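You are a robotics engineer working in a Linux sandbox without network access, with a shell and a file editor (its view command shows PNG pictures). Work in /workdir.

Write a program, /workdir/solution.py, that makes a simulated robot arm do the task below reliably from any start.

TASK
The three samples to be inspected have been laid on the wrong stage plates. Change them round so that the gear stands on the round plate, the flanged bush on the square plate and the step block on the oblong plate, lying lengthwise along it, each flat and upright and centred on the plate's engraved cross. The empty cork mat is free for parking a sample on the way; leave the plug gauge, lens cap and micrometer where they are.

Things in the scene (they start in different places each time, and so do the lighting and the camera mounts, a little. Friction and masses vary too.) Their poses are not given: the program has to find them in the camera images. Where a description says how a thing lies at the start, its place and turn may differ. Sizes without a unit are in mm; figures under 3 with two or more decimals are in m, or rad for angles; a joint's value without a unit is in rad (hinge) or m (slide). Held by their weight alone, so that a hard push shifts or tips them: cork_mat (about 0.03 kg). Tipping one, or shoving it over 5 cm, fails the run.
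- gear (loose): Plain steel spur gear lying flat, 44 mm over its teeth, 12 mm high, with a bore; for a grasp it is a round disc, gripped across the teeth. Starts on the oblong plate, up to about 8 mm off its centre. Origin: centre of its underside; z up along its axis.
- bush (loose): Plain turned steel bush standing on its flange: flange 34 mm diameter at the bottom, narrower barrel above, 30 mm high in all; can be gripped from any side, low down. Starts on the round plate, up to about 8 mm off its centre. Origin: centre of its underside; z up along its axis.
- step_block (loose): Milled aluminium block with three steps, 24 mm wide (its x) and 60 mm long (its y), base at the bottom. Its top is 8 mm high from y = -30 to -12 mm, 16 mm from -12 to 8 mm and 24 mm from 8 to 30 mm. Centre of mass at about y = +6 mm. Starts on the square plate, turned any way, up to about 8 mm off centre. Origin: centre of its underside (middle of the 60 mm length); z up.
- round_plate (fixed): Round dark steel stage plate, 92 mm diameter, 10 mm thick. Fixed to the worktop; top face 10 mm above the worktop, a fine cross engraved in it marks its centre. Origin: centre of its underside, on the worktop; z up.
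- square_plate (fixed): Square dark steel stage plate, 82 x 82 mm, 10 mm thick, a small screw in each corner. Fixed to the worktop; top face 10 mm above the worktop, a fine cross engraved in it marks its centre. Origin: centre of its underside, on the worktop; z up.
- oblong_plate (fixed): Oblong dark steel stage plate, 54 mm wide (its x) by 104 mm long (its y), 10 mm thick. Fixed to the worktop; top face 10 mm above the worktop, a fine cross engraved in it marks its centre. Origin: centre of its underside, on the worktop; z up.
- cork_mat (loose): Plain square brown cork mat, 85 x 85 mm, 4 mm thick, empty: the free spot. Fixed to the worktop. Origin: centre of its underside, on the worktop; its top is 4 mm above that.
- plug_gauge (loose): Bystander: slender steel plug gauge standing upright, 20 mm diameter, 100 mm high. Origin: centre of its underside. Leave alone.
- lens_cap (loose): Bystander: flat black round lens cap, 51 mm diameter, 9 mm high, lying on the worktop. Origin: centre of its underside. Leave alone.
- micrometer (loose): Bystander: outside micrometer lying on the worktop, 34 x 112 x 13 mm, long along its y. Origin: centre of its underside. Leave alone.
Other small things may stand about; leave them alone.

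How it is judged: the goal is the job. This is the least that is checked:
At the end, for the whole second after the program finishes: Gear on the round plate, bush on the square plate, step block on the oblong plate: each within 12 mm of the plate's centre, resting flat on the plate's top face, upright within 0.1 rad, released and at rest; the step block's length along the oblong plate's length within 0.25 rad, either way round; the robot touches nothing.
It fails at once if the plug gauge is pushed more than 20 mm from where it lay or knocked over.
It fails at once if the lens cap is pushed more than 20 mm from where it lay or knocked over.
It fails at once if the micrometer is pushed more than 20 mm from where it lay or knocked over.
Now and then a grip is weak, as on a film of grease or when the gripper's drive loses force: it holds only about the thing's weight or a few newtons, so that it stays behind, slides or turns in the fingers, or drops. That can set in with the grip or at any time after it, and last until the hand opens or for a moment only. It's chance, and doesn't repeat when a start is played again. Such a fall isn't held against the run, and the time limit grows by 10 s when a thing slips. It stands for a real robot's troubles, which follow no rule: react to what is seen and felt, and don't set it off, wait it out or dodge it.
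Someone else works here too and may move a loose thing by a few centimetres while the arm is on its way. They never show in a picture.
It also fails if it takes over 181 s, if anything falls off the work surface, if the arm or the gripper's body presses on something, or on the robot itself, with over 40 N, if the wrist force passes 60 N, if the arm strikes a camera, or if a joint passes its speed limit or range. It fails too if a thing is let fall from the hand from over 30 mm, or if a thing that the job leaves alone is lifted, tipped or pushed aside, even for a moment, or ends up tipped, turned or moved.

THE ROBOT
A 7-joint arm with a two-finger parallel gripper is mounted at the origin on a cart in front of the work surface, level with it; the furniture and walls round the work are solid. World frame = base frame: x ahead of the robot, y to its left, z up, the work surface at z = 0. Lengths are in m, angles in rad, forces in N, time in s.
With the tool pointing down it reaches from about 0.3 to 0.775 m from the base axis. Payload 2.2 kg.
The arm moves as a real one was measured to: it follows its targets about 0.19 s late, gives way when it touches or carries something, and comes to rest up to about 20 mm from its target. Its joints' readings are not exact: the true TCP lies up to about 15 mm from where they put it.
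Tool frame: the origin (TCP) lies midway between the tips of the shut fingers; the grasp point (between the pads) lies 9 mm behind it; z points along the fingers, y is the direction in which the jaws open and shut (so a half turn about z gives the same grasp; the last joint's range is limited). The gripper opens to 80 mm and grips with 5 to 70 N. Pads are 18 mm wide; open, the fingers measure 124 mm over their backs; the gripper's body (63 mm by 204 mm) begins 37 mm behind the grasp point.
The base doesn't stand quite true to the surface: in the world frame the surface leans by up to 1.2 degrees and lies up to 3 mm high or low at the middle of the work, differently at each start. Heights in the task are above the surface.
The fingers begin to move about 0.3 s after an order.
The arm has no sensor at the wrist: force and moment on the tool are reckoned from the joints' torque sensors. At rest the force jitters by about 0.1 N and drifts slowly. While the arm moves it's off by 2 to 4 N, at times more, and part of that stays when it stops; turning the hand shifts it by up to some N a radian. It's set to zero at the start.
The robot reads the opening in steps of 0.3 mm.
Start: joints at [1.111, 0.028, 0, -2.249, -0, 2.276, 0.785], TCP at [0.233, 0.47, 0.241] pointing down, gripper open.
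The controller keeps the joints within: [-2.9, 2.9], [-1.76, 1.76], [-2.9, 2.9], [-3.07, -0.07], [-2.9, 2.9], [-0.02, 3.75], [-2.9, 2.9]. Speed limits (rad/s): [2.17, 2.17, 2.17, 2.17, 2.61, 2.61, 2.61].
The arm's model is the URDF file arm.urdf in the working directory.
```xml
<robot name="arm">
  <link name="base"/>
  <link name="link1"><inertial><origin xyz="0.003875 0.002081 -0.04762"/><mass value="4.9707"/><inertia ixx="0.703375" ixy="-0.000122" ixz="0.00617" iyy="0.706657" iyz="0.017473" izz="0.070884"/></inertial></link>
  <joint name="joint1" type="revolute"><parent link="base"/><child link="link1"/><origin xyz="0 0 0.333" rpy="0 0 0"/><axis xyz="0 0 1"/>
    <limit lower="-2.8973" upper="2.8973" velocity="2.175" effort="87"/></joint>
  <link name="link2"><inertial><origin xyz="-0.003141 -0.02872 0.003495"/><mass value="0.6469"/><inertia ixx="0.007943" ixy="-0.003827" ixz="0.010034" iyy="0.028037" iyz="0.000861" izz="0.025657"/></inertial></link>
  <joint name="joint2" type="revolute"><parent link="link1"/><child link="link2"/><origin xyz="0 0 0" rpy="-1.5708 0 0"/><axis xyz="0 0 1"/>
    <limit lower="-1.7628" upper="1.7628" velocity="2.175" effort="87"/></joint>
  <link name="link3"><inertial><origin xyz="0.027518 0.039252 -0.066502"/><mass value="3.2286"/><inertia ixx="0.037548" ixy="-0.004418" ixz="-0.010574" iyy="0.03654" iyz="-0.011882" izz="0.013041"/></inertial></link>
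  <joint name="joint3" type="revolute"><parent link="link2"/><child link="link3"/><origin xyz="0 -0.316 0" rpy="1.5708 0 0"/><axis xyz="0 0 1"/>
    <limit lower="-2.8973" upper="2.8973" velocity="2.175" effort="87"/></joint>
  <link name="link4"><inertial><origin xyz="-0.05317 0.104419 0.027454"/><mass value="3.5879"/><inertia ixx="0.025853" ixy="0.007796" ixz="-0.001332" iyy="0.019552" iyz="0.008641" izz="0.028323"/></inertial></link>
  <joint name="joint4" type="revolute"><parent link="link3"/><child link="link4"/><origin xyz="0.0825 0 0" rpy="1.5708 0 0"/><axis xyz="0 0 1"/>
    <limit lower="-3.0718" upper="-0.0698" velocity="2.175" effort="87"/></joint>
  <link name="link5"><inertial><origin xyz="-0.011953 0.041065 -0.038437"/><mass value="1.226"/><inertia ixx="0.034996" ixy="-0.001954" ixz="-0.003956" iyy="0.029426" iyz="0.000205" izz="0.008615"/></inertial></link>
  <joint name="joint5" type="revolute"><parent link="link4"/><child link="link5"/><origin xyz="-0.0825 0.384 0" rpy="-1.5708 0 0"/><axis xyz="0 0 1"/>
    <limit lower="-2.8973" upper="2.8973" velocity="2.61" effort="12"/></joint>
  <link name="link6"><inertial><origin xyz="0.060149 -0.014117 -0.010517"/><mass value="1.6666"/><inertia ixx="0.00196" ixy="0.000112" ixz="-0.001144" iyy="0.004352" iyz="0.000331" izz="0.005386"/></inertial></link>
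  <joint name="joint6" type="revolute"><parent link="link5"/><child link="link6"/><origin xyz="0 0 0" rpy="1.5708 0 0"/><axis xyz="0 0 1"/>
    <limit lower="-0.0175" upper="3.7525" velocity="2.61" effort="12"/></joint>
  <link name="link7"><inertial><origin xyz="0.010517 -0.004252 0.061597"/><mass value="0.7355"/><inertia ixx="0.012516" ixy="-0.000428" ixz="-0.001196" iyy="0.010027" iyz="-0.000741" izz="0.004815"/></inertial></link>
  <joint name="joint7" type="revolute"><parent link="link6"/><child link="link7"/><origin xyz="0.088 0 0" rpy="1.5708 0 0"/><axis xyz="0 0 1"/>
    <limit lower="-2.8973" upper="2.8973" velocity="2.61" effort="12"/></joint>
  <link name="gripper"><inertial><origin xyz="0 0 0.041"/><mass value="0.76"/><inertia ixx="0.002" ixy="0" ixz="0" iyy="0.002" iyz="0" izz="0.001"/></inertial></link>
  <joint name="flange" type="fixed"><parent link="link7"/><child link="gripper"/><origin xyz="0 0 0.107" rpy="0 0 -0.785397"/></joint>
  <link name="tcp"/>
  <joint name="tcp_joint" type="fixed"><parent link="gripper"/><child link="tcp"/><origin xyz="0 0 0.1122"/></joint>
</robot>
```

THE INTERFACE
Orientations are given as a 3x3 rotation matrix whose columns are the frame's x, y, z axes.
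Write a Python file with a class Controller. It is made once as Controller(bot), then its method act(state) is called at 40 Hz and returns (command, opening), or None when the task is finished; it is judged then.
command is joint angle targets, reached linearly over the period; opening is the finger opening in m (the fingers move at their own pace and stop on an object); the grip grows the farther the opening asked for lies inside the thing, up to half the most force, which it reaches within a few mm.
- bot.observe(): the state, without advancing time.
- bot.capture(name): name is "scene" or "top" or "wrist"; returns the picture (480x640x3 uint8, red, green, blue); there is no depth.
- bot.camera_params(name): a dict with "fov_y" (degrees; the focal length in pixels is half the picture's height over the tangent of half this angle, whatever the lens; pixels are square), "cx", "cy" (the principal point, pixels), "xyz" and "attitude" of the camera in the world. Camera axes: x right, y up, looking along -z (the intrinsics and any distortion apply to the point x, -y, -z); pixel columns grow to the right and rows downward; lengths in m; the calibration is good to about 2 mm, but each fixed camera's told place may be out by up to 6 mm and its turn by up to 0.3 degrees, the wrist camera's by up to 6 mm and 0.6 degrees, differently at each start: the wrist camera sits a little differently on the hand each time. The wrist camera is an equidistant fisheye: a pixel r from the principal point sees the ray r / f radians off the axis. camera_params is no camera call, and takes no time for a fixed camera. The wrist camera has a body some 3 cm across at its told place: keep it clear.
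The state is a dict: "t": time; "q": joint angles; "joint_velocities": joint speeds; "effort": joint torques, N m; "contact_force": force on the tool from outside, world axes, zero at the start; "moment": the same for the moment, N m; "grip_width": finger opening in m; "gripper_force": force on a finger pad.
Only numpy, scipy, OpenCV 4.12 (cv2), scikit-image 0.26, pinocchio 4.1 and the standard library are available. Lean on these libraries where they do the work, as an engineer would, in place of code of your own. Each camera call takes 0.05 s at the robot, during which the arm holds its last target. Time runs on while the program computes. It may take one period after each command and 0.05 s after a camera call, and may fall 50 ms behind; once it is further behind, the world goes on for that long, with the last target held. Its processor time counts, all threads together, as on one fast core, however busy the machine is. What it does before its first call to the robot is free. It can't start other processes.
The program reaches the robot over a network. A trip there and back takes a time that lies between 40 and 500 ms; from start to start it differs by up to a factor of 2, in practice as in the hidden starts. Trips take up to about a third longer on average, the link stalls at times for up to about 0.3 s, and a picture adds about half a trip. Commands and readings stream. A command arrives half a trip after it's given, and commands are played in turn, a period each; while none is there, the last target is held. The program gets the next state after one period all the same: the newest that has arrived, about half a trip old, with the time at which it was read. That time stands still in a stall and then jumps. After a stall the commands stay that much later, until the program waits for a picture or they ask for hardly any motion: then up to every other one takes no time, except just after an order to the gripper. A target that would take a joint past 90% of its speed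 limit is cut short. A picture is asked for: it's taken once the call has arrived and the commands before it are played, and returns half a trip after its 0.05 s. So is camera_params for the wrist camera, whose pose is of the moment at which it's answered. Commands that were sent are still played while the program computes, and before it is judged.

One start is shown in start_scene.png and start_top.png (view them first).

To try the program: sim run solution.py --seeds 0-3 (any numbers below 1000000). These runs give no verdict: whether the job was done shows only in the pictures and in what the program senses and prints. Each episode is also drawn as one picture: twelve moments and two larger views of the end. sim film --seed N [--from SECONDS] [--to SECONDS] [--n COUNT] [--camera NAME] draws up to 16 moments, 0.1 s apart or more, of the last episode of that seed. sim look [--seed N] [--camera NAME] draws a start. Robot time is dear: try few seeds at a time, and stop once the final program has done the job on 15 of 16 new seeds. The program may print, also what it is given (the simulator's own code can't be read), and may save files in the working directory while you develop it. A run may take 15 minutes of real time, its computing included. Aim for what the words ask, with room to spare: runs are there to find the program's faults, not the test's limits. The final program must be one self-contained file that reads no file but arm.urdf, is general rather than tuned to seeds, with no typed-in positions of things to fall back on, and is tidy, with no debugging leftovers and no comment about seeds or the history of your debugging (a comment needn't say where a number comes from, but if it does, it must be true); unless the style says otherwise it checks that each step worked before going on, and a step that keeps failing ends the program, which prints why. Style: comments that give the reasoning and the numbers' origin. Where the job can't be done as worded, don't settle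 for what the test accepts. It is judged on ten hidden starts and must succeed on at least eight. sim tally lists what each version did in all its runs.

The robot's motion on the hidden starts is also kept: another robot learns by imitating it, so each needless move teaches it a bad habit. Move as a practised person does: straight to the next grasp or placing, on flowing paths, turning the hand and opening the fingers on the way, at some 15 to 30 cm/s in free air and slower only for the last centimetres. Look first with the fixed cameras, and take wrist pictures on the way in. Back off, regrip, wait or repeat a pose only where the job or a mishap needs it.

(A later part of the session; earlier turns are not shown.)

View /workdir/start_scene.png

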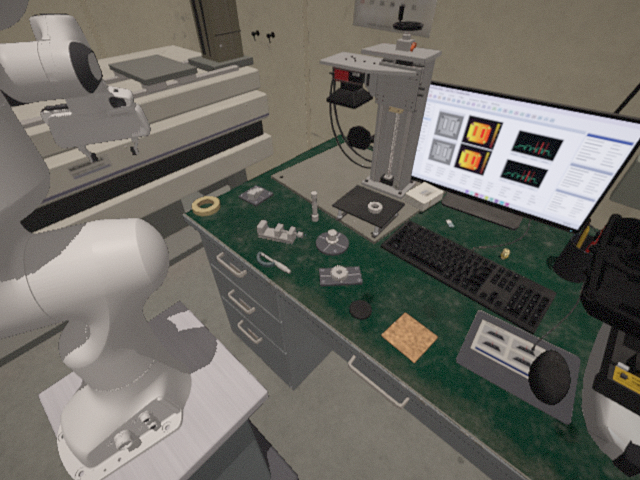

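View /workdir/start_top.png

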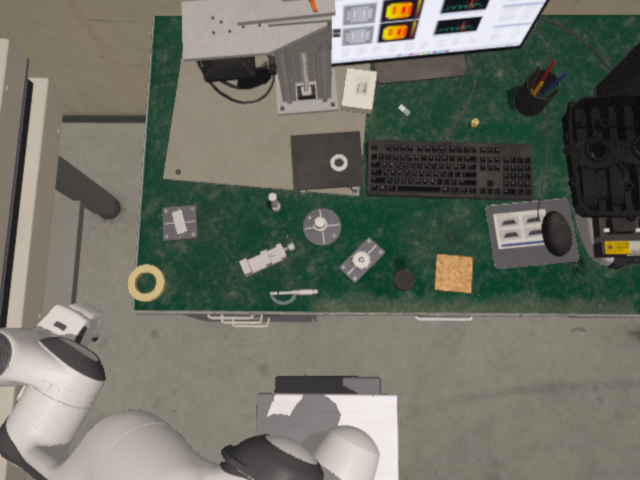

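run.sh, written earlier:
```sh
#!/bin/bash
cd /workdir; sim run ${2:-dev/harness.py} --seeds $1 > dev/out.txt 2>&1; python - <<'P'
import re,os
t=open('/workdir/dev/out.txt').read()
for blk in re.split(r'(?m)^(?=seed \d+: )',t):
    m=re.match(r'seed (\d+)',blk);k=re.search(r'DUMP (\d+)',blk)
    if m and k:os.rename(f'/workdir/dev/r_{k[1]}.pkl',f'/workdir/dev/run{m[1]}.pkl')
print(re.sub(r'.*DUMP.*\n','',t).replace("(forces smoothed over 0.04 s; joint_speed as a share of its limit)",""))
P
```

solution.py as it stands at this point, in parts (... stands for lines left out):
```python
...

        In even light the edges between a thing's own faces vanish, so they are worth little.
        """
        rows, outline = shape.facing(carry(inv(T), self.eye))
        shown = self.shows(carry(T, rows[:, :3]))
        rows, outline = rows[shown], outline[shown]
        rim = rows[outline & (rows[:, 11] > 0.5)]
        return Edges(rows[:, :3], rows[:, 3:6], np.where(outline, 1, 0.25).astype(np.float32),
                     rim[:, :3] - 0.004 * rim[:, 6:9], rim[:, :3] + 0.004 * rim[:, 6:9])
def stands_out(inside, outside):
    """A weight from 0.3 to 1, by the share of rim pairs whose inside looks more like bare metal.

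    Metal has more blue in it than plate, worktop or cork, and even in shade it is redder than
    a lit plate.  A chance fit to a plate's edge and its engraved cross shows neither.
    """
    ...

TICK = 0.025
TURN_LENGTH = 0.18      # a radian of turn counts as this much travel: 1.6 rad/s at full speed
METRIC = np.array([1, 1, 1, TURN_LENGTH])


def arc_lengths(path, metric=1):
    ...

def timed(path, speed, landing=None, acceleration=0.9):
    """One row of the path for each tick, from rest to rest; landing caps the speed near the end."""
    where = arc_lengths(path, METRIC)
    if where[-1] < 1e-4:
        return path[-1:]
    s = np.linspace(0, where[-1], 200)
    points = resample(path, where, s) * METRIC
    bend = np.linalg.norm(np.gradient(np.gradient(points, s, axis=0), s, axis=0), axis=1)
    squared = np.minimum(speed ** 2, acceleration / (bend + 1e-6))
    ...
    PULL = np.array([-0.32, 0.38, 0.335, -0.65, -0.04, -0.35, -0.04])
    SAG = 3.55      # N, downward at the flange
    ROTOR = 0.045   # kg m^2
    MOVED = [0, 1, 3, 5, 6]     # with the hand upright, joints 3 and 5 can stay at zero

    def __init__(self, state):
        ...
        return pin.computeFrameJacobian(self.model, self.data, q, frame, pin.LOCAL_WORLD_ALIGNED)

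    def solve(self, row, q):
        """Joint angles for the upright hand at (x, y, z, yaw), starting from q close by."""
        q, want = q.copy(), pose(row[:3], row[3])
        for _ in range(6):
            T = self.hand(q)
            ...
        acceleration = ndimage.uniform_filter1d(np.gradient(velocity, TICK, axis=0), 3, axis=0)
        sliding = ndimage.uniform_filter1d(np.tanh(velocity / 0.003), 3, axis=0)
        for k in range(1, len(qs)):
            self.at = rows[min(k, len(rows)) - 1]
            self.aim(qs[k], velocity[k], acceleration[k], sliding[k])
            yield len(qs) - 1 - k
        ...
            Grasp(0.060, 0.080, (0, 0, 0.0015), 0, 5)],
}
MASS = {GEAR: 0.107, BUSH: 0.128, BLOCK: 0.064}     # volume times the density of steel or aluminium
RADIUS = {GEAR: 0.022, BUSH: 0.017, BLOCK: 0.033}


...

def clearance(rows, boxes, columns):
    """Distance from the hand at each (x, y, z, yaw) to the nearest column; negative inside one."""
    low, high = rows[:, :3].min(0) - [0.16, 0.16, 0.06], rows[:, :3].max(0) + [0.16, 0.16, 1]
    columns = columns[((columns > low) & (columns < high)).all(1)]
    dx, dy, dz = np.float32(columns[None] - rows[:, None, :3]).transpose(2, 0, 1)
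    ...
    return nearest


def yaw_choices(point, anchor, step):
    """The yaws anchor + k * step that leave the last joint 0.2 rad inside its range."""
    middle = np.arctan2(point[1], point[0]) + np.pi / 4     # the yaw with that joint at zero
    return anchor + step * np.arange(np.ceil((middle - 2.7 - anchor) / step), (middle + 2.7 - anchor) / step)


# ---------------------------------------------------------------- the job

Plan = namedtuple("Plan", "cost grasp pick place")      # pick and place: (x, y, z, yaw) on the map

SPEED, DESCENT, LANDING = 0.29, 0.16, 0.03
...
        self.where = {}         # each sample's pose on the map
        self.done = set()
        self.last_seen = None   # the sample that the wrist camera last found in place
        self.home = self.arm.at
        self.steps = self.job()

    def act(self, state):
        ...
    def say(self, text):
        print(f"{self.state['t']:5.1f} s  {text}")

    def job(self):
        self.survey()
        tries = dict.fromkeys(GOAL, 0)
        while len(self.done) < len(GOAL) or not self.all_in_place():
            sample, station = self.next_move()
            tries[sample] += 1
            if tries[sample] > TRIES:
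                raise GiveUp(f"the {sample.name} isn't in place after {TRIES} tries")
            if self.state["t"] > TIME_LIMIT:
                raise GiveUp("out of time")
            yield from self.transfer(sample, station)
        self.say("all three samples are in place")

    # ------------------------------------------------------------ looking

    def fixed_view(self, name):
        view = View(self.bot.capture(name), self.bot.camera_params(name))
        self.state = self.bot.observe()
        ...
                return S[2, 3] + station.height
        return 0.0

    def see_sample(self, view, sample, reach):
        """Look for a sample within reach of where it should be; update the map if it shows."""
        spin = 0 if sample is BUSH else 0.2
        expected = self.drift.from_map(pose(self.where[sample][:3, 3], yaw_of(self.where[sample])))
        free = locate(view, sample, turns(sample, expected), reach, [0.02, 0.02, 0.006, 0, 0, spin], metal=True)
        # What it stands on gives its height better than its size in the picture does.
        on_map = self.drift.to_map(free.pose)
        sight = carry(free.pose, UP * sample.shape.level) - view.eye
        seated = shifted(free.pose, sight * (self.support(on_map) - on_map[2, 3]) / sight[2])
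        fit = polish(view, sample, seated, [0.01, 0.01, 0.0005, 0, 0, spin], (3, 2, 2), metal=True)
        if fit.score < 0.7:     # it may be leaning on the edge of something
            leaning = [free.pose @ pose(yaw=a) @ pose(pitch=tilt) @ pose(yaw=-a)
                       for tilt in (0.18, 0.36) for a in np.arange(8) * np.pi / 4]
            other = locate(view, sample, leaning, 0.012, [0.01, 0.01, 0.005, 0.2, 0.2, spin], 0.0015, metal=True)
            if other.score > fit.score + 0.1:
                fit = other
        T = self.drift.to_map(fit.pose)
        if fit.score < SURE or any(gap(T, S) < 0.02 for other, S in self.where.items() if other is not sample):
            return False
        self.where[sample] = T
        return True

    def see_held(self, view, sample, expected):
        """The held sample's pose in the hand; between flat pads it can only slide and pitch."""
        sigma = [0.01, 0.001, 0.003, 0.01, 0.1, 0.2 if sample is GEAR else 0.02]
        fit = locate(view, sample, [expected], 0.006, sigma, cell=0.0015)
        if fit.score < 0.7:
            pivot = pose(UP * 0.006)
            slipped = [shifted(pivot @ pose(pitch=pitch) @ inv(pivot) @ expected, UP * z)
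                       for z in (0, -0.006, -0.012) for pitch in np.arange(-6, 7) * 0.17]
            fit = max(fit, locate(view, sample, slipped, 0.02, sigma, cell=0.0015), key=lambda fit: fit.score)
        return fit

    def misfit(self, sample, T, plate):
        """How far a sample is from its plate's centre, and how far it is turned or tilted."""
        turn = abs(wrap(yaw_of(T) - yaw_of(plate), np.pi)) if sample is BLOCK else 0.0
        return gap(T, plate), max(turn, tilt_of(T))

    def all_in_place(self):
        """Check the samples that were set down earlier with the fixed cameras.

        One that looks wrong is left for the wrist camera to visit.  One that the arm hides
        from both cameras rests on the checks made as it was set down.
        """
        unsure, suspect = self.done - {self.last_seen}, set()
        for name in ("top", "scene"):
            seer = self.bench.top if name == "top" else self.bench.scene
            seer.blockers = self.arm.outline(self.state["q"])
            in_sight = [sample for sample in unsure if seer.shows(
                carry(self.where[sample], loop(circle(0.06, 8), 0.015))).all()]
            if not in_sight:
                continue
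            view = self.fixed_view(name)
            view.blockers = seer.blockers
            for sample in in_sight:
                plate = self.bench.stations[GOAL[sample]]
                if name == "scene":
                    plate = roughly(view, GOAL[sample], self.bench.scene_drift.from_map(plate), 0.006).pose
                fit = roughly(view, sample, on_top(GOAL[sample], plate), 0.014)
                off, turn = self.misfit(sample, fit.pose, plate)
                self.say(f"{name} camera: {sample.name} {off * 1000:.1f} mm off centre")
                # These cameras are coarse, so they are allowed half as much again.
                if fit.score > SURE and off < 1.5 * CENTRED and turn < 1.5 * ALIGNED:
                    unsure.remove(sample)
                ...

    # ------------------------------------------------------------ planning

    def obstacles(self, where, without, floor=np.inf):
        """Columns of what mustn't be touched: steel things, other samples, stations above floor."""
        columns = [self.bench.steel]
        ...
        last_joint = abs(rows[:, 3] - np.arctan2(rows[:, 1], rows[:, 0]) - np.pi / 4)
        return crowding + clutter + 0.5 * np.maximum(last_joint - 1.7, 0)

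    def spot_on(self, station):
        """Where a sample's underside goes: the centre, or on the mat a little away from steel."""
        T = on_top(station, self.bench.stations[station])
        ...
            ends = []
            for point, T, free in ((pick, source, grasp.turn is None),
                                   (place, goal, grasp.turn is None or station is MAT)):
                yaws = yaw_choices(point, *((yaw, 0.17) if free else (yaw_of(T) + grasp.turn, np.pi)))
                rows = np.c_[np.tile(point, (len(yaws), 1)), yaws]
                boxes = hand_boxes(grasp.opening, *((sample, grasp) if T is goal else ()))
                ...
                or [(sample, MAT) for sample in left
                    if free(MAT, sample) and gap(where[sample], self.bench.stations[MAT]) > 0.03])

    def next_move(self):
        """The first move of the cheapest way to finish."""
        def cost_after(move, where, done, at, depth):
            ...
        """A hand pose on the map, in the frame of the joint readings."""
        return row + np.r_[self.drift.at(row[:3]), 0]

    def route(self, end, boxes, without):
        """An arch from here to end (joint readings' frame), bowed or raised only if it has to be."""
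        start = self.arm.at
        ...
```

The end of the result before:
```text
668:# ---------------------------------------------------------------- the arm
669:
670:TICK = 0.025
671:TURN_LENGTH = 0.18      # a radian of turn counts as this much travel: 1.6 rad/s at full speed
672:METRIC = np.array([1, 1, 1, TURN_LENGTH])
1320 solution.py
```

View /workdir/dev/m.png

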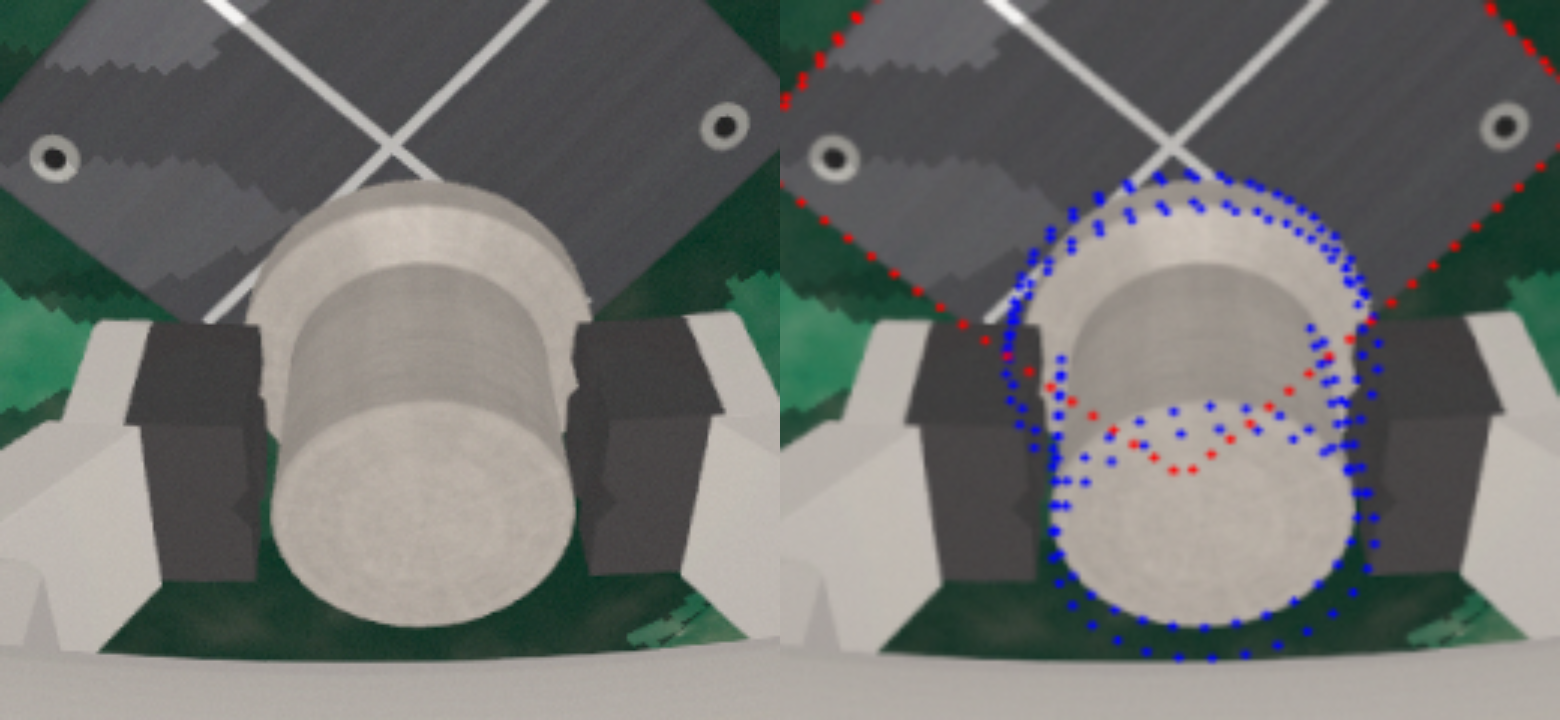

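```bash
cd /workdir; sed -n 1,667p solution.py | grep -n "^def \|^class \|^    def \|^# ---"
```

```text
23:class GiveUp(Exception):
27:# ---------------------------------------------------------------- geometry
29:def pose(xyz=(0, 0, 0), yaw=0.0, pitch=0.0):
36:def shifted(T, by):
40:def carry(T, points):
44:def yaw_of(T):
48:def tilt_of(T):
52:def wrap(angle, period=2 * np.pi):
56:def ramp(value, low, high):
60:def gap(a, b):
69:# ---------------------------------------------------------------- shapes
71:def rectangle(x0, x1, y0, y1):
75:def circle(diameter, corners=36):
80:def along(a, b, spacing):
87:class Prism:
90:    def __init__(self, outline, z0, z1):
97:    def contains(self, points):
100:    def hides(self, points, eye):
108:    def edges(self, spacing):
122:class Shape:
125:    def __init__(self, prisms=(), lines=(), spacing=0.003):
142:    def facing(self, eye):
155:def loop(outline, z):
160:def slab(width, length, height):
169:class Teeth(Shape):
175:    def __init__(self):
179:    def facing(self, eye):
209:# ---------------------------------------------------------------- pictures
215:class View:
218:    def __init__(self, image, params, camera=None, fisheye=False):
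227:    def eye(self):
230:    def seen_from(self, frame):
236:    def project(self, points):
245:    def sample(self, pixels, image=None):
250:    def flatten(self, xs, ys, z, image=None):
255:    def shows(self, points):
263:    def edges_of(self, shape, T):
276:def camera_pose(params):
282:def tones(rgb):
292:def stands_out(inside, outside):
302:def metal_share(view, shape, T):
313:def search(view, shape, guesses, reach, cell, keep=3, metal=False):
331:    def on_plane(T, points):
335:    def cells(T, points):
356:def nearest_edges(view, T, points, directions, reach):
375:def refine(view, shape, T, sigma, reaches=(6, 3, 2)):
384:    def moved(x):
411:def turns(thing, T):
417:def polish(view, thing, T, sigma, reaches, metal):
422:def locate(view, thing, guesses, reach, sigma, cell=0.002, metal=False):
435:# ---------------------------------------------------------------- the wrist camera
437:def pad_edges(opening):
447:def true_mount(view, opening):
458:def own_parts(opening):
468:# ---------------------------------------------------------------- the map of the bench
470:class Drift:
477:    def __init__(self):
481:    def kernel(a, b):
485:    def add(self, key, on_map, there):
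491:    def at(self, points):
494:    def from_map(self, T):
497:    def to_map(self, T):
501:def materials(image):
512:def outline_mask(thing, yaw, cell, half):
520:def on_top(station, T):
524:def roughly(view, thing, T, reach):
534:class Bench:
543:    def __init__(self, top, scene):
556:    def find_stations(self):
589:    def open_worktop(self):
602:    def pair(self, cells, z, top_layer, scene_layer):
608:    def find_clutter(self, region):
619:    def find_steel(self, region):
638:    def find_gauge(self, region):
658:    def newcomers(self, top):
```

```bash
cd /workdir; cp solution.py dev/v1_solution.py; python - <<'E'
s=open('solution.py').read()
def rep(a,b,n=1):
    global s
    assert s.count(a)>=1,a
    s=s.replace(a,b)
def between(a,b,new):
    global s
    i=s.index(a);j=s.index(b,i) if b else len(s);s=s[:i]+new+s[j:]

# vision: rims for any pose, neutral colour inside
between("        rim = rows[outline &","def camera_pose",'''        turned_away = ((eye - rows[:, :3]) * rows[:, 6:9]).sum(1, keepdims=True) < 0
        outward, up = np.where(turned_away, rows[:, 6:9], rows[:, 9:12]), T[2, :3]
        rim = outline & (outward @ up > -0.5) & (abs(rows[:, 3:6] @ up) < 0.7)
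        return Edges(rows[:, :3], rows[:, 3:6], np.where(outline, 1, 0.25).astype(np.float32),
                     rows[rim, :3] - 0.004 * outward[rim], rows[rim, :3] + 0.004 * outward[rim])


''')
rep("        rows, outline = shape.facing(carry(inv(T), self.eye))","        eye = carry(inv(T), self.eye)\n        rows, outline = shape.facing(eye)")
between("    Metal has more blue","def metal_share",'''    Metal is nearly grey and has more blue in it than plate, worktop or cork; even in shade it is
    redder than a lit plate.  A chance fit to a plate's edge and its cross shows none of that.
    """
    inside, outside = inside + np.float32(20), outside + np.float32(20)
    red, blue = (inside[..., k] / outside[..., k] for k in (0, 2))
    grey = (inside[..., 0] < 1.3 * inside[..., 2]) & (inside[..., 1] < 1.15 * inside[..., 0])
    return 0.3 + 0.7 * ramp((grey & ((blue > 1.1) | (red > 1.06 * blue))).mean(0), 0.45, 0.85)


''')
rep("def polish(",'''def tipped(sample, point):
    """The poses in which a fallen sample can lie at a point, resting on its convex hull."""
    rolls_and_pitches = {GEAR: [], BUSH: [(0, np.pi / 2 + np.arctan(5 / 24)), (0, np.pi)],
                         BLOCK: [(0, np.pi / 2), (0, -np.pi / 2), (np.pi - np.arctan(8 / 20), 0)]}
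    for roll, pitch in rolls_and_pitches[sample]:
        T = np.eye(4)
        T[:3, :3] = pin.rpy.rpyToMatrix(float(roll), float(pitch), 0.0)
        points = carry(T, sample.shape.points)
        T[:3, 3] = -np.r_[points.mean(0)[:2], points[:, 2].min()]
        yield [pose(point, yaw) @ T for yaw in np.arange(40) * np.pi / 20]


def underside(sample, T):
    return carry(T, sample.shape.points)[:, 2].min()


def polish(''')

# arm: optional pitch
rep("METRIC = np.array([1, 1, 1, TURN_LENGTH])\n","")
rep("    where = arc_lengths(path, METRIC)\n","    metric = np.r_[1, 1, 1, [TURN_LENGTH] * (path.shape[1] - 3)]\n    where = arc_lengths(path, metric)\n")
rep("s) * METRIC","s) * metric")
rep("    MOVED = [0, 1, 3, 5, 6]     # with the hand upright, joints 3 and 5 can stay at zero","    MOVED = [0, 1, 3, 5, 6]     # the hand stays in the arm's plane, so joints 3 and 5 stay at zero")
rep('''"""Joint angles for the upright hand at (x, y, z, yaw), starting from q close by."""
        q, want = q.copy(), pose(row[:3], row[3])''','''"""Joint angles for the hand at (x, y, z, yaw[, pitch]), starting from q close by."""
        q, want = q.copy(), pose(row[:3], *row[3:])''')
rep("self.at = rows[min(k, len(rows)) - 1]","self.at = rows[min(k, len(rows)) - 1, :4]")
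rep("low, high = rows[:, :3].min(0) - [0.16, 0.16, 0.06], rows[:, :3].max(0) + [0.16, 0.16, 1]","low, high = rows[:, :3].min(0) - [0.15, 0.15, 0.05], rows[:, :3].max(0) + [0.15, 0.15, 1]")
rep("MASS = {",'''# For a sample lying on its side the jaws close on the axis that it has to be turned about.
SIDE_GRASPS = {BUSH: Grasp(0.032, 0.058, (0, 0, 0.010), None, 0), BLOCK: Grasp(0.060, 0.080, (0, 0, 0.005), 0, 0)}
MASS = {''')

between("Plan = namedtuple","class Controller",'''Plan = namedtuple("Plan", "cost room grasp pick place")     # pick, place: (x, y, z, yaw) on the map

SPEED, CARRYING, DESCENT, LANDING = 0.29, 0.24, 0.16, 0.03
HOVER = 0.048       # the wrist picture is taken this far above a grasp,
LOW_HOVER = 0.036   # and this far above a placing: a sample that drops from low stays upright
SQUEEZE = 0.008     # asked for inside the sample: the full grip, and room to feel it go
FIRM = 20           # N; the full grip reads 35
PRESS = 0.001       # a sample is taken this far past touch-down
FINGER_DELAY = 0.27     # measured, from the order's arrival
SURE = 0.55         # the least score of a fit: about this share of its edges shows
CENTRED, ALIGNED = 0.005, 0.08      # further off than this, a sample is set down again
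UPRIGHT, TIPPED = 0.15, 0.9         # tilts; a sample between the two is leaning on something
TRIES, TIME_LIMIT = 10, 165


''')
rep("        self.home = self.arm.at\n","        self.fallen = set()     # samples that may have tumbled since they were last seen\n        self.home = self.arm.at\n")
between("    def job(self):","    # ------------------------------------------------------------ looking",'''    def job(self):
        self.survey()
        tries = dict.fromkeys(GOAL, 0)
        while len(self.done) < len(GOAL) or not self.all_in_place():
            sample, station = self.next_move()
            moved = False
            while not moved:
                tries[sample] += 1
                if tries[sample] > TRIES:
                    raise GiveUp(f"the {sample.name} isn't in place after {TRIES} tries")
                if self.state["t"] > TIME_LIMIT:
                    raise GiveUp("out of time")
                moved = yield from self.transfer(sample, station)
        self.say("all three samples are in place")

''')
between("    def see_sample(","    def all_in_place",'''    def see_sample(self, view, sample, reach):
        """Look for a sample within reach of where it should be; update the map if it shows."""
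        spin = 0 if sample is BUSH else 0.2
        lean = 0.02     # the bench isn't quite level in the frame of the joint readings
        last = self.where[sample]
        floor = self.floor_under(sample, last)
        expected = self.drift.from_map(pose((*last[:2, 3], floor), yaw_of(last)))
        others = [self.drift.from_map(T) for other, T in self.where.items() if other is not sample]

        def best(fits):
            return max([Fit(expected, 0.0)] + [fit for fit in fits if all(gap(fit.pose, T) > 0.02 for T in others)],
                       key=lambda fit: fit.score)

        def find(guesses, reach, tilt, spin=spin, cell=0.002):
            return locate(view, sample, guesses, reach, [0.02, 0.02, 0.006, tilt, tilt, spin], cell, metal=True)

        # What it stands on gives its height better than its size in the picture does.
        free = find(turns(sample, expected), reach, lean)
        on_map = self.drift.to_map(free.pose)
        sight = carry(free.pose, UP * sample.shape.level) - view.eye
        seated = shifted(free.pose, sight * (self.support(on_map) - on_map[2, 3]) / sight[2])
        fit = best([polish(view, sample, seated, [0.01, 0.01, 0.0005, lean, lean, spin], (3, 2, 2), metal=True)])
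        if fit.score < (0.85 if sample in self.fallen else 0.7):
            # It may be on top of something else, leaning on an edge, or tipped over.
            raised = [find(turns(sample, shifted(expected, UP * (z - floor))), reach, 0.1)
                      for z in (0.02, 0.04) if sample in self.fallen]
            upright = best([free, *raised]).pose
            leaning = find([upright @ pose(yaw=a) @ pose(pitch=tilt) @ pose(yaw=-a) for tilt in (0.18, 0.36)
                            for a in np.arange(8) * np.pi / 4], 0.012, 0.2, cell=0.0015)
            lying = [find(guesses, reach, 0.1, 0.2, 0.003) for guesses in tipped(sample, expected[:3, 3])
                     if sample in self.fallen]
            other = best([*raised, leaning, *lying])
            if other.score > fit.score + 0.08:
                fit = other
        if fit.score < SURE:
            return False
        self.where[sample] = self.drift.to_map(fit.pose)
        return True

    def floor_under(self, sample, T):
        """The height on the map of a sample's lowest point, or of its support if that is much the same."""
        lowest, support = underside(sample, T), self.support(T)
        return support if lowest < support + 0.008 else lowest

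    def see_held(self, view, sample, expected):
        """The held sample's pose in the hand; between the pads it mostly slides and pitches."""
        sigma = [0.01, 0.002, 0.004, 0.04, 0.1, 0.2 if sample is GEAR else 0.03]
        fit = locate(view, sample, [expected], 0.006, sigma, cell=0.0015)
        if fit.score < 0.8:
            slipped = [shifted(GRASP_POINT @ pose(pitch=pitch) @ inv(GRASP_POINT) @ expected, UP * z)
                       for z in (0, -0.005, -0.01) for pitch in np.arange(-8, 9) * 0.17]
            other = locate(view, sample, slipped, 0.02, sigma, cell=0.0015)
            if other.score > fit.score + 0.03:
                fit = other
        return fit

    def misfit(self, sample, T, plate):
        """How far a sample is from its plate's centre, and how far it is turned from the plate."""
        turn = abs(wrap(yaw_of(T) - yaw_of(plate), np.pi)) if sample is BLOCK else 0.0
        return gap(T, plate), turn

''')
rep("RADIUS = {GEAR","GRASP_POINT = pose(UP * 0.009)\nRADIUS = {GEAR")
between("    def obstacles(","    def spot_on",'''    def obstacles(self, where, without=None, floor=np.inf):
        """Columns of what mustn't be touched: steel things, other samples, stations above floor."""
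        steel = self.bench.steel
        if 0.018 < floor < np.inf:      # the sample has fallen on to one of the steel things
            steel = steel[steel[:, 2] > floor + 0.016]
        columns = [steel]
        for sample, T in where.items():
            if sample is not without:
                columns.append(carry(T, sample.shape.points[::4]))
        for station, T in self.bench.stations.items():
            if T[2, 3] + station.height > floor + 0.005:
                columns.append(carry(T, station.shape.points[::2]))
        return np.vstack(columns)

    def stances(self, rows, boxes, columns):
        """Each hand pose's cost in radians of turning (crowding, joint 7's limit), and its room."""
        room = clearance(rows, boxes, columns)
        crowding = 4 * (np.maximum(0.015 - room, 0) / 0.012) ** 2
        clutter = 1.5 * ramp(-clearance(rows, boxes, self.bench.clutter), -0.012, 0.002)
        last_joint = abs(rows[:, 3] - np.arctan2(rows[:, 1], rows[:, 0]) - np.pi / 4)
        return crowding + clutter + 0.5 * np.maximum(last_joint - 1.7, 0), room

''')
between("                yaws = yaw_choices(point, *((yaw","    def next_move",'''                rows = yaw_choices(point, *((yaw, 0.17) if free else (yaw_of(T) + grasp.turn, np.pi)))
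                boxes = hand_boxes(grasp.opening, *((sample, grasp) if T is goal else ()))
                ends.append((rows, *self.stances(rows, boxes, self.obstacles(where, sample, T[2, 3]))))
            (picks, pick_cost, pick_room), (places, place_cost, place_room) = ends
            cost = ((pick_cost + abs(picks[:, 3] - yaw))[:, None] + place_cost
                    + 1.1 * abs(picks[:, 3:] - places[:, 3]))      # rather turn with the hand empty
            i, j = np.unravel_index(cost.argmin(), cost.shape)
            plans.append(Plan(cost[i, j] + grasp.cost, min(pick_room[i], place_room[j]), grasp, picks[i], places[j]))
        return min(plans, key=lambda plan: plan.cost)

    def is_free(self, station, sample, where):
        return all(gap(T, self.bench.stations[station]) > 0.012 + RADIUS[other] + RADIUS[sample]
                   for other, T in where.items() if other is not sample)

    def open_moves(self, where, done):
        """The samples whose plates are free go there; if there is none, one is parked."""
        left = [sample for sample in GOAL if sample not in done]
        return ([(sample, GOAL[sample]) for sample in left if self.is_free(GOAL[sample], sample, where)]
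                or [(sample, MAT) for sample in left
                    if self.is_free(MAT, sample, where) and gap(where[sample], self.bench.stations[MAT]) > 0.03])

''')
between("def yaw_choices","# ---------------------------------------------------------------- the job",'''def yaw_choices(point, anchor, step):
    """Rows at a point with the yaws anchor + k * step that leave joint 7 0.2 rad inside its range."""
    middle = np.arctan2(point[1], point[0]) + np.pi / 4     # the yaw with that joint at zero
    yaws = anchor + step * np.arange(np.ceil((middle - 2.7 - anchor) / step), (middle + 2.7 - anchor) / step)
    return np.c_[np.tile(point, (len(yaws), 1)), yaws]


''')
between("    def route(",None,'''    def route(self, end, boxes, load=None):
        """The shortest and lowest arch from here to end that keeps clear of everything.

        A load goes low, and round other things rather than over them, in case it drops.
        """
        start = self.arm.at
        reach = np.linalg.norm(end[:2] - start[:2])
        side = np.r_[start[1] - end[1], end[0] - start[0], 0] / (reach + 1e-9)
        things = self.obstacles(self.where, load)
        # Until the first wrist picture the hand's place on the map is vague.
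        margins = (things, 0.018 if self.drift.seen else 0.04), (self.bench.clutter, 0.008)
        floor = (self.drift.at(start[:3])[2] + self.drift.at(end[:3])[2]) / 2 - boxes[:, 4].min()
        share = np.linspace(0, 1, 13)[:, None]
        arch = np.sin(np.pi * share)
        options = []
        for bow in (0, -0.025, 0.025, -0.05, 0.05, -0.08, 0.08, -0.12, 0.12):
            track = start[:3] + (end - start)[:3] * share + arch * bow * side
            if abs(bow) > 0.4 * reach or np.linalg.norm(track[1:-1, :2], axis=1).min() < 0.34:
                if bow:
                    continue
            cost = arc_lengths(track[:, :2])[-1]
            if load:
                below = (track - self.drift.at(track))[1:-1, None, :2] - things[:, :2]
                cost += reach * ramp(-np.linalg.norm(below, axis=2).min(1), -0.05, -0.02).mean()
            for height in ((0.046, 0.06) if load else ()) + (0.072, 0.085, 0.105, 0.135):
                options.append((cost + 2 * height, floor + height if reach > 0.05 else height - 0.02, track))
        best = None
        for _, height, track in sorted(options, key=lambda option: option[0]):
            a, b = max(start[2], height), max(end[2], height)
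            middle = np.c_[track[:, :2], a + (b - a) * share + arch * min(0.008, 0.06 * reach)]
            path = flowing([start[:3], *middle, end[:3]], (start[3], end[3]), 0.022,
                           turn_from=min(a - start[2], 0.035))
            rows = path[::5].copy()
            rows[:, :3] -= self.drift.at(rows[:, :3])
            gone, lack = arc_lengths(rows[:, :3]), 0
            for columns, margin in margins:
                # Near its ends a path can't have more room than the ends themselves.
                room = clearance(rows, boxes, columns)
                ends = np.minimum(room[0] + 0.15 * gone, room[-1] + 0.15 * (gone[-1] - gone)) - 0.003
                lack = max(lack, (np.minimum(margin, ends) - room).max())
                if lack > 0:
                    break
            if lack <= 0:
                return path
            if best is None or lack + 0.01 * (columns is things) < best[0] - 0.002:
                best = lack + 0.01 * (columns is things), path
        return best[1]

    # ------------------------------------------------------------ moving

    def wait(self, seconds):
        for _ in range(round(seconds / TICK)):
            yield

    def travel(self, end, opening):
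        """Go to end with the hand empty, setting the fingers once they are clear."""
        low = self.arm.at[2]
        if np.linalg.norm(end - self.arm.at) < 0.002 and opening == self.arm.opening:
            return
        rows = timed(self.route(end, hand_boxes(max(opening, self.arm.opening))), SPEED)
        for left in self.arm.follow(rows):
            if self.arm.at[2] > low + 0.02 or left < len(rows) / 2:
                self.arm.opening = opening
            yield

    def descent(self, end, via, landing=None):
        """Line up over end, via above it, then go straight down."""
        start = self.arm.at
        corners = [start[:3], end[:3] + UP * min(via, start[2] - end[2]), end[:3]]
        return timed(flowing(corners, (start[3], end[3]), 0.008, turn_until=via / 2), DESCENT, landing)

    def holding(self, width):
        return self.state["grip_width"] > width - 0.75 * SQUEEZE

    def let_go(self, opening):
        self.arm.opening, self.arm.load = opening, 0.0
        yield from self.wait(FINGER_DELAY + 0.05)

    def gripped(self, sample, grasp):
        """Wait for the closing fingers; whether they have the sample."""
        for _ in self.wait(1.6):
            width, force = self.state["grip_width"], self.state["gripper_force"]
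            if force > FIRM or not self.holding(grasp.width):
                break
            yield
        # A hand that stays high has come down on top of something.
        high = self.arm.hand(self.state["q"])[2, 3] - self.arm.at[2]
        if abs(width - grasp.width) < 0.004 and force > 1 and high < 0.005:
            return True
        self.say(f"bad grasp of the {sample.name}: {width * 1000:.1f} mm wide, "
                 f"{force:.0f} N, hand {high * 1000:.1f} mm high")
        self.fallen.add(sample)
        yield from self.let_go(grasp.opening)
        return False

    def take(self, sample, grasp, end):
        """Go down and close; return the sample's pose in the hand, or None if that failed."""
        for left in self.arm.follow(self.descent(end, 0.03)):
            if left * TICK < FINGER_DELAY + 0.12:   # the fingers start as the hand comes to rest
                self.arm.opening = grasp.width - SQUEEZE
            yield
        if not (yield from self.gripped(sample, grasp)):
            return None
        self.arm.load = MASS[sample]
        self.fallen.discard(sample)
        held = inv(self.arm.hand(self.state["q"])) @ self.drift.from_map(self.where[sample])
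        held[1, 3] = 0      # the jaws have centred it
        return held

    def bring(self, sample, grasp, end):
        """Carry the sample to end; return False, having stopped, if it is lost on the way."""
        rows = timed(self.route(end, hand_boxes(grasp.width, sample, grasp), sample), CARRYING)
        for k, _ in enumerate(self.arm.follow(rows)):
            yield
            if not self.holding(grasp.width):
                self.lost(sample, grasp)
                slowing = k + np.cumsum(np.linspace(1, 0, 12)[1:])
                yield from self.arm.follow(resample(rows, np.arange(len(rows)), slowing))
                return False
        return True

    def lost(self, sample, grasp):
        """Unless it was never lifted, a lost sample lies about where the hand was at the time."""
        hand = self.drift.to_map(self.arm.hand(self.state["q"]))
        if gap(hand, self.where[sample]) > 0.025:
            self.where[sample] = pose((*hand[:2, 3], self.support(hand)), yaw_of(self.where[sample]))
        self.fallen.add(sample)
        self.arm.load, self.arm.opening = 0.0, grasp.opening
        self.say(f"the {sample.name} slipped out of the fingers")

    def hunt(self, sample):
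        """Find a missing sample: from higher up, then with the top camera and the arm drawn back."""
        def look_from_above(T):
            self.where[sample] = pose((*T[:2, 3], self.support(T)))
            rows = yaw_choices(np.r_[T[:2, 3], 0.135], self.arm.at[3], 0.17)
            yield from self.travel(self.reading(rows[abs(rows[:, 3] - self.arm.at[3]).argmin()]), 0.08)
            return self.see_sample(self.wrist_view()[0], sample, 0.11)

        self.say(f"looking for the {sample.name}")
        self.fallen.add(sample)
        if (yield from look_from_above(self.where[sample])):
            return
        yield from self.travel(self.home, 0.08)
        places = [T for T in self.bench.newcomers(self.fixed_view("top"))
                  if all(gap(T, S) > 0.03 for other, S in self.where.items() if other is not sample)]
        for T in places[:2] + [self.bench.stations[START[sample]]]:
            if (yield from look_from_above(T)):
                return
        raise GiveUp(f"the {sample.name} isn't anywhere in sight")

    def approach(self, sample, station):
        """Go to just above a sample and look at it; whether it is there."""
        T = self.where[sample]
        upright = pose((*T[:2, 3], self.floor_under(sample, T)), yaw_of(T))
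        plan = self.plan(sample, station, {**self.where, sample: upright}, self.arm.at[3])
        # At first the readings may be 15 mm out; after a fall the sample may be up on something.
        extra = 0.017 if not self.drift.seen or sample in self.fallen else 0
        hover = plan.pick + [0, 0, HOVER + extra, 0]
        boxes, things = hand_boxes(plan.grasp.opening), self.obstacles(self.where, sample)
        while clearance(hover[None], boxes, things)[0] < 0.008:
            hover[2] += 0.01
        yield from self.travel(self.reading(hover), plan.grasp.opening)
        view, _ = self.wrist_view()
        for under, S in self.bench.stations.items():
            if gap(S, T) < 0.06:
                self.see_station(view, under)
        if not self.drift.seen:
            raise GiveUp(f"the wrist camera doesn't show the {START[sample].name}")
        return self.see_sample(view, sample, 0.09 if sample in self.fallen else 0.055)

    def transfer(self, sample, station):
        """One try at moving a sample; whatever happens, the map says afterwards where it is."""
        if not (yield from self.approach(sample, station)):
            yield from self.hunt(sample)
            return False
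        T = self.where[sample]
        off, turn = self.misfit(sample, T, self.bench.stations[GOAL[sample]])
        if off < CENTRED and turn < ALIGNED and tilt_of(T) < UPRIGHT:
            self.say(f"wrist camera: {sample.name} {off * 1000:.1f} mm off centre")
            self.done.add(sample)
            self.last_seen = sample
            return True
        if np.linalg.norm(T[:2, 3] - self.arm.at[:2] + self.drift.at(T[:3, 3])[:2]) > 0.055:
            return False    # too far to the side to measure well: go over it and look again
        if tilt_of(T) > TIPPED:
            yield from self.set_upright(sample)
            return False
        plan = self.plan(sample, station, self.where, self.arm.at[3])
        if plan.room < 0:
            raise GiveUp(f"no room for the hand to move the {sample.name} without touching something else")
        yield from self.line_up(plan.grasp, plan.pick)
        held = yield from self.take(sample, plan.grasp, self.reading(plan.pick))
        return (held is not None
                and (yield from self.bring(sample, plan.grasp, self.reading(plan.place) + [0, 0, LOW_HOVER, 0]))
                and (yield from self.set_down(sample, station, plan.grasp, held)))

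    def line_up(self, grasp, pick):
        """If the sample isn't lying as expected, turn the hand and set the fingers while still high."""
        if abs(pick[3] - self.arm.at[3]) > 0.4 or grasp.opening != self.arm.opening:
            above = self.reading(pick)
            above[2] = max(above[2] + HOVER, self.arm.at[2])
            yield from self.travel(above, grasp.opening)

    def touch_down(self, touch):
        """Lower the load; whether it landed at the height expected."""
        start = self.arm.at[2]
        yield from self.arm.follow(self.descent(touch - [0, 0, PRESS, 0], 0.02, LANDING))
        # The readings are late: once they show the last millimetres, the load is down.
        for _ in self.wait(1.2):
            q = self.state["q"]
            z = self.arm.hand(q)[2, 3]
            sinking = -self.arm.jacobian(q, self.arm.tcp)[2] @ self.state["joint_velocities"]
            if z < touch[2] + 0.003:
                return True
            if z < start - 0.01 and sinking < 0.005 and self.state["contact_force"][2] > 3:
                break
            yield
        return False

    def set_down(self, sample, station, grasp, expected):
        """Look at the sample in the hand and at the station, then set the one on the other."""
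        view, hand = self.wrist_view()
        if not self.holding(grasp.width):
            self.lost(sample, grasp)
            self.see_sample(view, sample, 0.11)
            return False
        fit = self.see_held(view.seen_from(hand), sample, expected)
        held = fit.pose if fit.score > SURE else expected
        view.blockers += [(hand @ held, prism) for prism in sample.shape.prisms]
        seen = self.see_station(view, station)

        goal = self.drift.from_map(self.spot_on(station))
        yaw = self.arm.at[3]
        if sample is BLOCK and station is not MAT:
            yaw += wrap(yaw_of(goal if seen is None else seen) - yaw_of(held) - yaw, np.pi)
        centre = carry(pose(yaw=yaw), held[:3, 3])
        # A level sample's height comes from its middle; one that has swung lands on an edge.
        lowest = held[2, 3] if tilt_of(held) < 0.06 else underside(sample, held)
        landed = yield from self.touch_down(np.r_[goal[:2, 3] - centre[:2], goal[2, 3] - min(lowest, 0), yaw])
        sound = (landed and seen is not None and fit.score > SURE and tilt_of(held) < UPRIGHT
                 and self.state["gripper_force"] > FIRM)
        self.where[sample] = self.drift.to_map(pose(goal[:3, 3], yaw + yaw_of(held)))
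        yield from self.let_go(grasp.opening)
        self.say(f"{sample.name} set down on the {station.name}")
        # One that went down in doubt, and the last of all, get a look from above.
        if not sound:
            self.fallen.add(sample)
        elif station is not MAT and len(self.done) < len(GOAL) - 1:
            self.done.add(sample)
        return True

    def set_upright(self, sample):
        """Stand up a sample that lies on its side.

        It is laid on a free station pointing along the arm, gripped anew with the hand
        leaning one way, and let go with the hand leaning the other: 64 degrees up, it
        is well past its balance and settles on its base.
        """
        lean = 0.56
        T = self.where[sample]
        if sample not in SIDE_GRASPS or tilt_of(T) > 2.2:
            raise GiveUp(f"the {sample.name} has fallen in a way that the hand can't right")
        self.say(f"the {sample.name} is on its side")
        grasp, floor = SIDE_GRASPS[sample], self.floor_under(sample, T)
        rise = 0.006        # puts the grasp point about level with the middle of either sample
        heading = np.arctan2(T[1, 2], T[0, 2])
        picks = yaw_choices(np.r_[carry(T, np.array(grasp.spot))[:2], floor + rise], heading, np.pi)
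        cost, room = self.stances(picks, hand_boxes(grasp.opening), self.obstacles(self.where, sample, floor))
        k = (cost + abs(picks[:, 3] - self.arm.at[3])).argmin()
        pick, pick_room = picks[k], room[k]

        # What the hand sweeps while it leans both ways, and the places where joint 6 allows that.
        swept = np.float32([(-0.035, 0.035, -1, grasp.opening / 2 + 0.022, 0), (-0.06, 0.06, -1, 0.102, 0.022),
                            (-0.13, 0.13, -1, 0.102, 0.045)])
        spots = [self.spot_on(station)[:3, 3] for station in self.bench.stations
                 if self.is_free(station, sample, self.where)]
        places = [row for spot in spots if np.hypot(*spot[:2]) > 0.44
                  for row in yaw_choices(spot + UP * rise, np.arctan2(spot[1], spot[0]), np.pi)]
        if not places:
            raise GiveUp(f"no free place to stand the {sample.name} up")
        places = np.array(places)
        cost, room = self.stances(places, swept, self.obstacles(self.where, sample))
        k = (cost + abs(places[:, 3] - pick[3]) + np.linalg.norm(places[:, :2] - pick[:2], axis=1)).argmin()
        if min(pick_room, room[k]) < 0:
            raise GiveUp(f"no room for the hand to stand the {sample.name} up")
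        place = self.reading(places[k])
        place[3] += wrap(np.arctan2(place[1], place[0]) - place[3], np.pi)

        yield from self.line_up(grasp, pick)
        held = yield from self.take(sample, grasp, self.reading(pick))
        if held is None or not (yield from self.bring(sample, grasp, place + [0, 0, LOW_HOVER, 0])):
            return
        yield from self.touch_down(place)
        self.where[sample] = self.drift.to_map(pose(place[:3], place[3]) @ held)
        self.fallen.add(sample)

        def swing(pitches, lifts):
            """Pitch about the grasp point while it rises through these heights."""
            share = np.linspace(0, 1, 40)
            lift = np.polyval(np.polyfit([0, 0.5, 1], lifts, 2), share)
            pitch = np.interp(share, [0, 1], pitches)
            pivot = pose(place[:3], place[3]) @ GRASP_POINT
            tips = [(pivot @ pose(UP * h, pitch=p) @ inv(GRASP_POINT))[:3, 3] for h, p in zip(lift, pitch)]
            yield from self.arm.follow(timed(np.c_[tips, np.full(len(tips), place[3]), pitch], DESCENT))

        towards_top = lean * np.sign(held[0, 2])
        yield from self.let_go(grasp.width + 0.01)
        yield from swing((0, towards_top), (0, 0, 0))
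        self.arm.opening = grasp.width - SQUEEZE
        yield from self.wait(FINGER_DELAY)
        pitch, lift = towards_top, 0
        if (yield from self.gripped(sample, grasp)):
            turned = pose(pitch=-2 * towards_top) @ inv(GRASP_POINT) @ held
            pitch, lift = -towards_top, max(0.002 - underside(sample, turned) - GRASP_POINT[2, 3] - rise, 0)
            yield from swing((towards_top, pitch), (0, lift + 0.008, lift))
            yield from self.let_go(grasp.opening)
            yield from self.wait(0.3)   # while it settles
            self.where[sample] = pose(places[k, :3] - UP * rise, yaw_of(self.where[sample]))
        yield from swing((pitch, 0), (lift, 0.035, 0.06))
''')
open('solution.py','w').write(s)
E
dev/run.sh 10-13
```

```text
seed 10: ran (36.58 s, 0.53 s of it while the program computed)
  peaks : {'wrist_N': 5.71, 'joint_speed': 0.46}
  printed:
     12.1 s  gear set down on the cork mat
     19.6 s  step block set down on the oblong plate
     25.4 s  bush set down on the square plate
     33.1 s  gear set down on the round plate
     34.3 s  wrist camera: gear 1.3 mm off centre
     34.6 s  top camera: bush 1.8 mm off centre
     35.1 s  scene camera: step block 2.4 mm off centre
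     35.1 s  all three samples are in place
seed 11: ran (42.05 s, 0.52 s of it while the program computed)
  peaks : {'wrist_N': 7.61, 'joint_speed': 0.42}
  printed:
      6.1 s  the bush slipped out of the fingers
      9.2 s  the bush slipped out of the fingers
     15.5 s  bush set down on the cork mat
     22.5 s  gear set down on the round plate
     30.1 s  step block set down on the oblong plate
     39.1 s  bush set down on the square plate
     40.2 s  wrist camera: bush 0.6 mm off centre
     40.6 s  top camera: step block 2.1 mm off centre
     40.6 s  top camera: gear 2.2 mm off centre
     40.6 s  all three samples are in place
seed 12: ran (37.16 s, 0.53 s of it while the program computed)
  peaks : {'wrist_N': 5.73, 'joint_speed': 0.5}
  printed:
     10.4 s  gear set down on the cork mat
     18.1 s  step block set down on the oblong plate
     27.1 s  bush set down on the square plate
     33.9 s  gear set down on the round plate
     35.1 s  wrist camera: gear 1.3 mm off centre
     35.6 s  top camera: step block 1.8 mm off centre
     35.6 s  top camera: bush 0.8 mm off centre
     35.6 s  all three samples are in place
seed 13: ran (41.48 s, 0.59 s of it while the program computed)
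  peaks : {'wrist_N': 5.14, 'joint_speed': 0.54}
  printed:
     13.2 s  bush set down on the cork mat
     21.0 s  gear set down on the round plate
     29.0 s  step block set down on the oblong plate
     37.8 s  bush set down on the square plate
     39.0 s  wrist camera: bush 1.8 mm off centre
     39.4 s  top camera: step block 2.7 mm off centre
     40.0 s  scene camera: gear 1.4 mm off centre
     40.0 s  all three samples are in place
seed 10 drawn, picture: /workdir/pics/film_50_10.png
seed 11 drawn, picture: /workdir/pics/film_50_11.png
seed 12 drawn, picture: /workdir/pics/film_50_12.png
seed 13 drawn, picture: /workdir/pics/film_50_13.png
4 run
```

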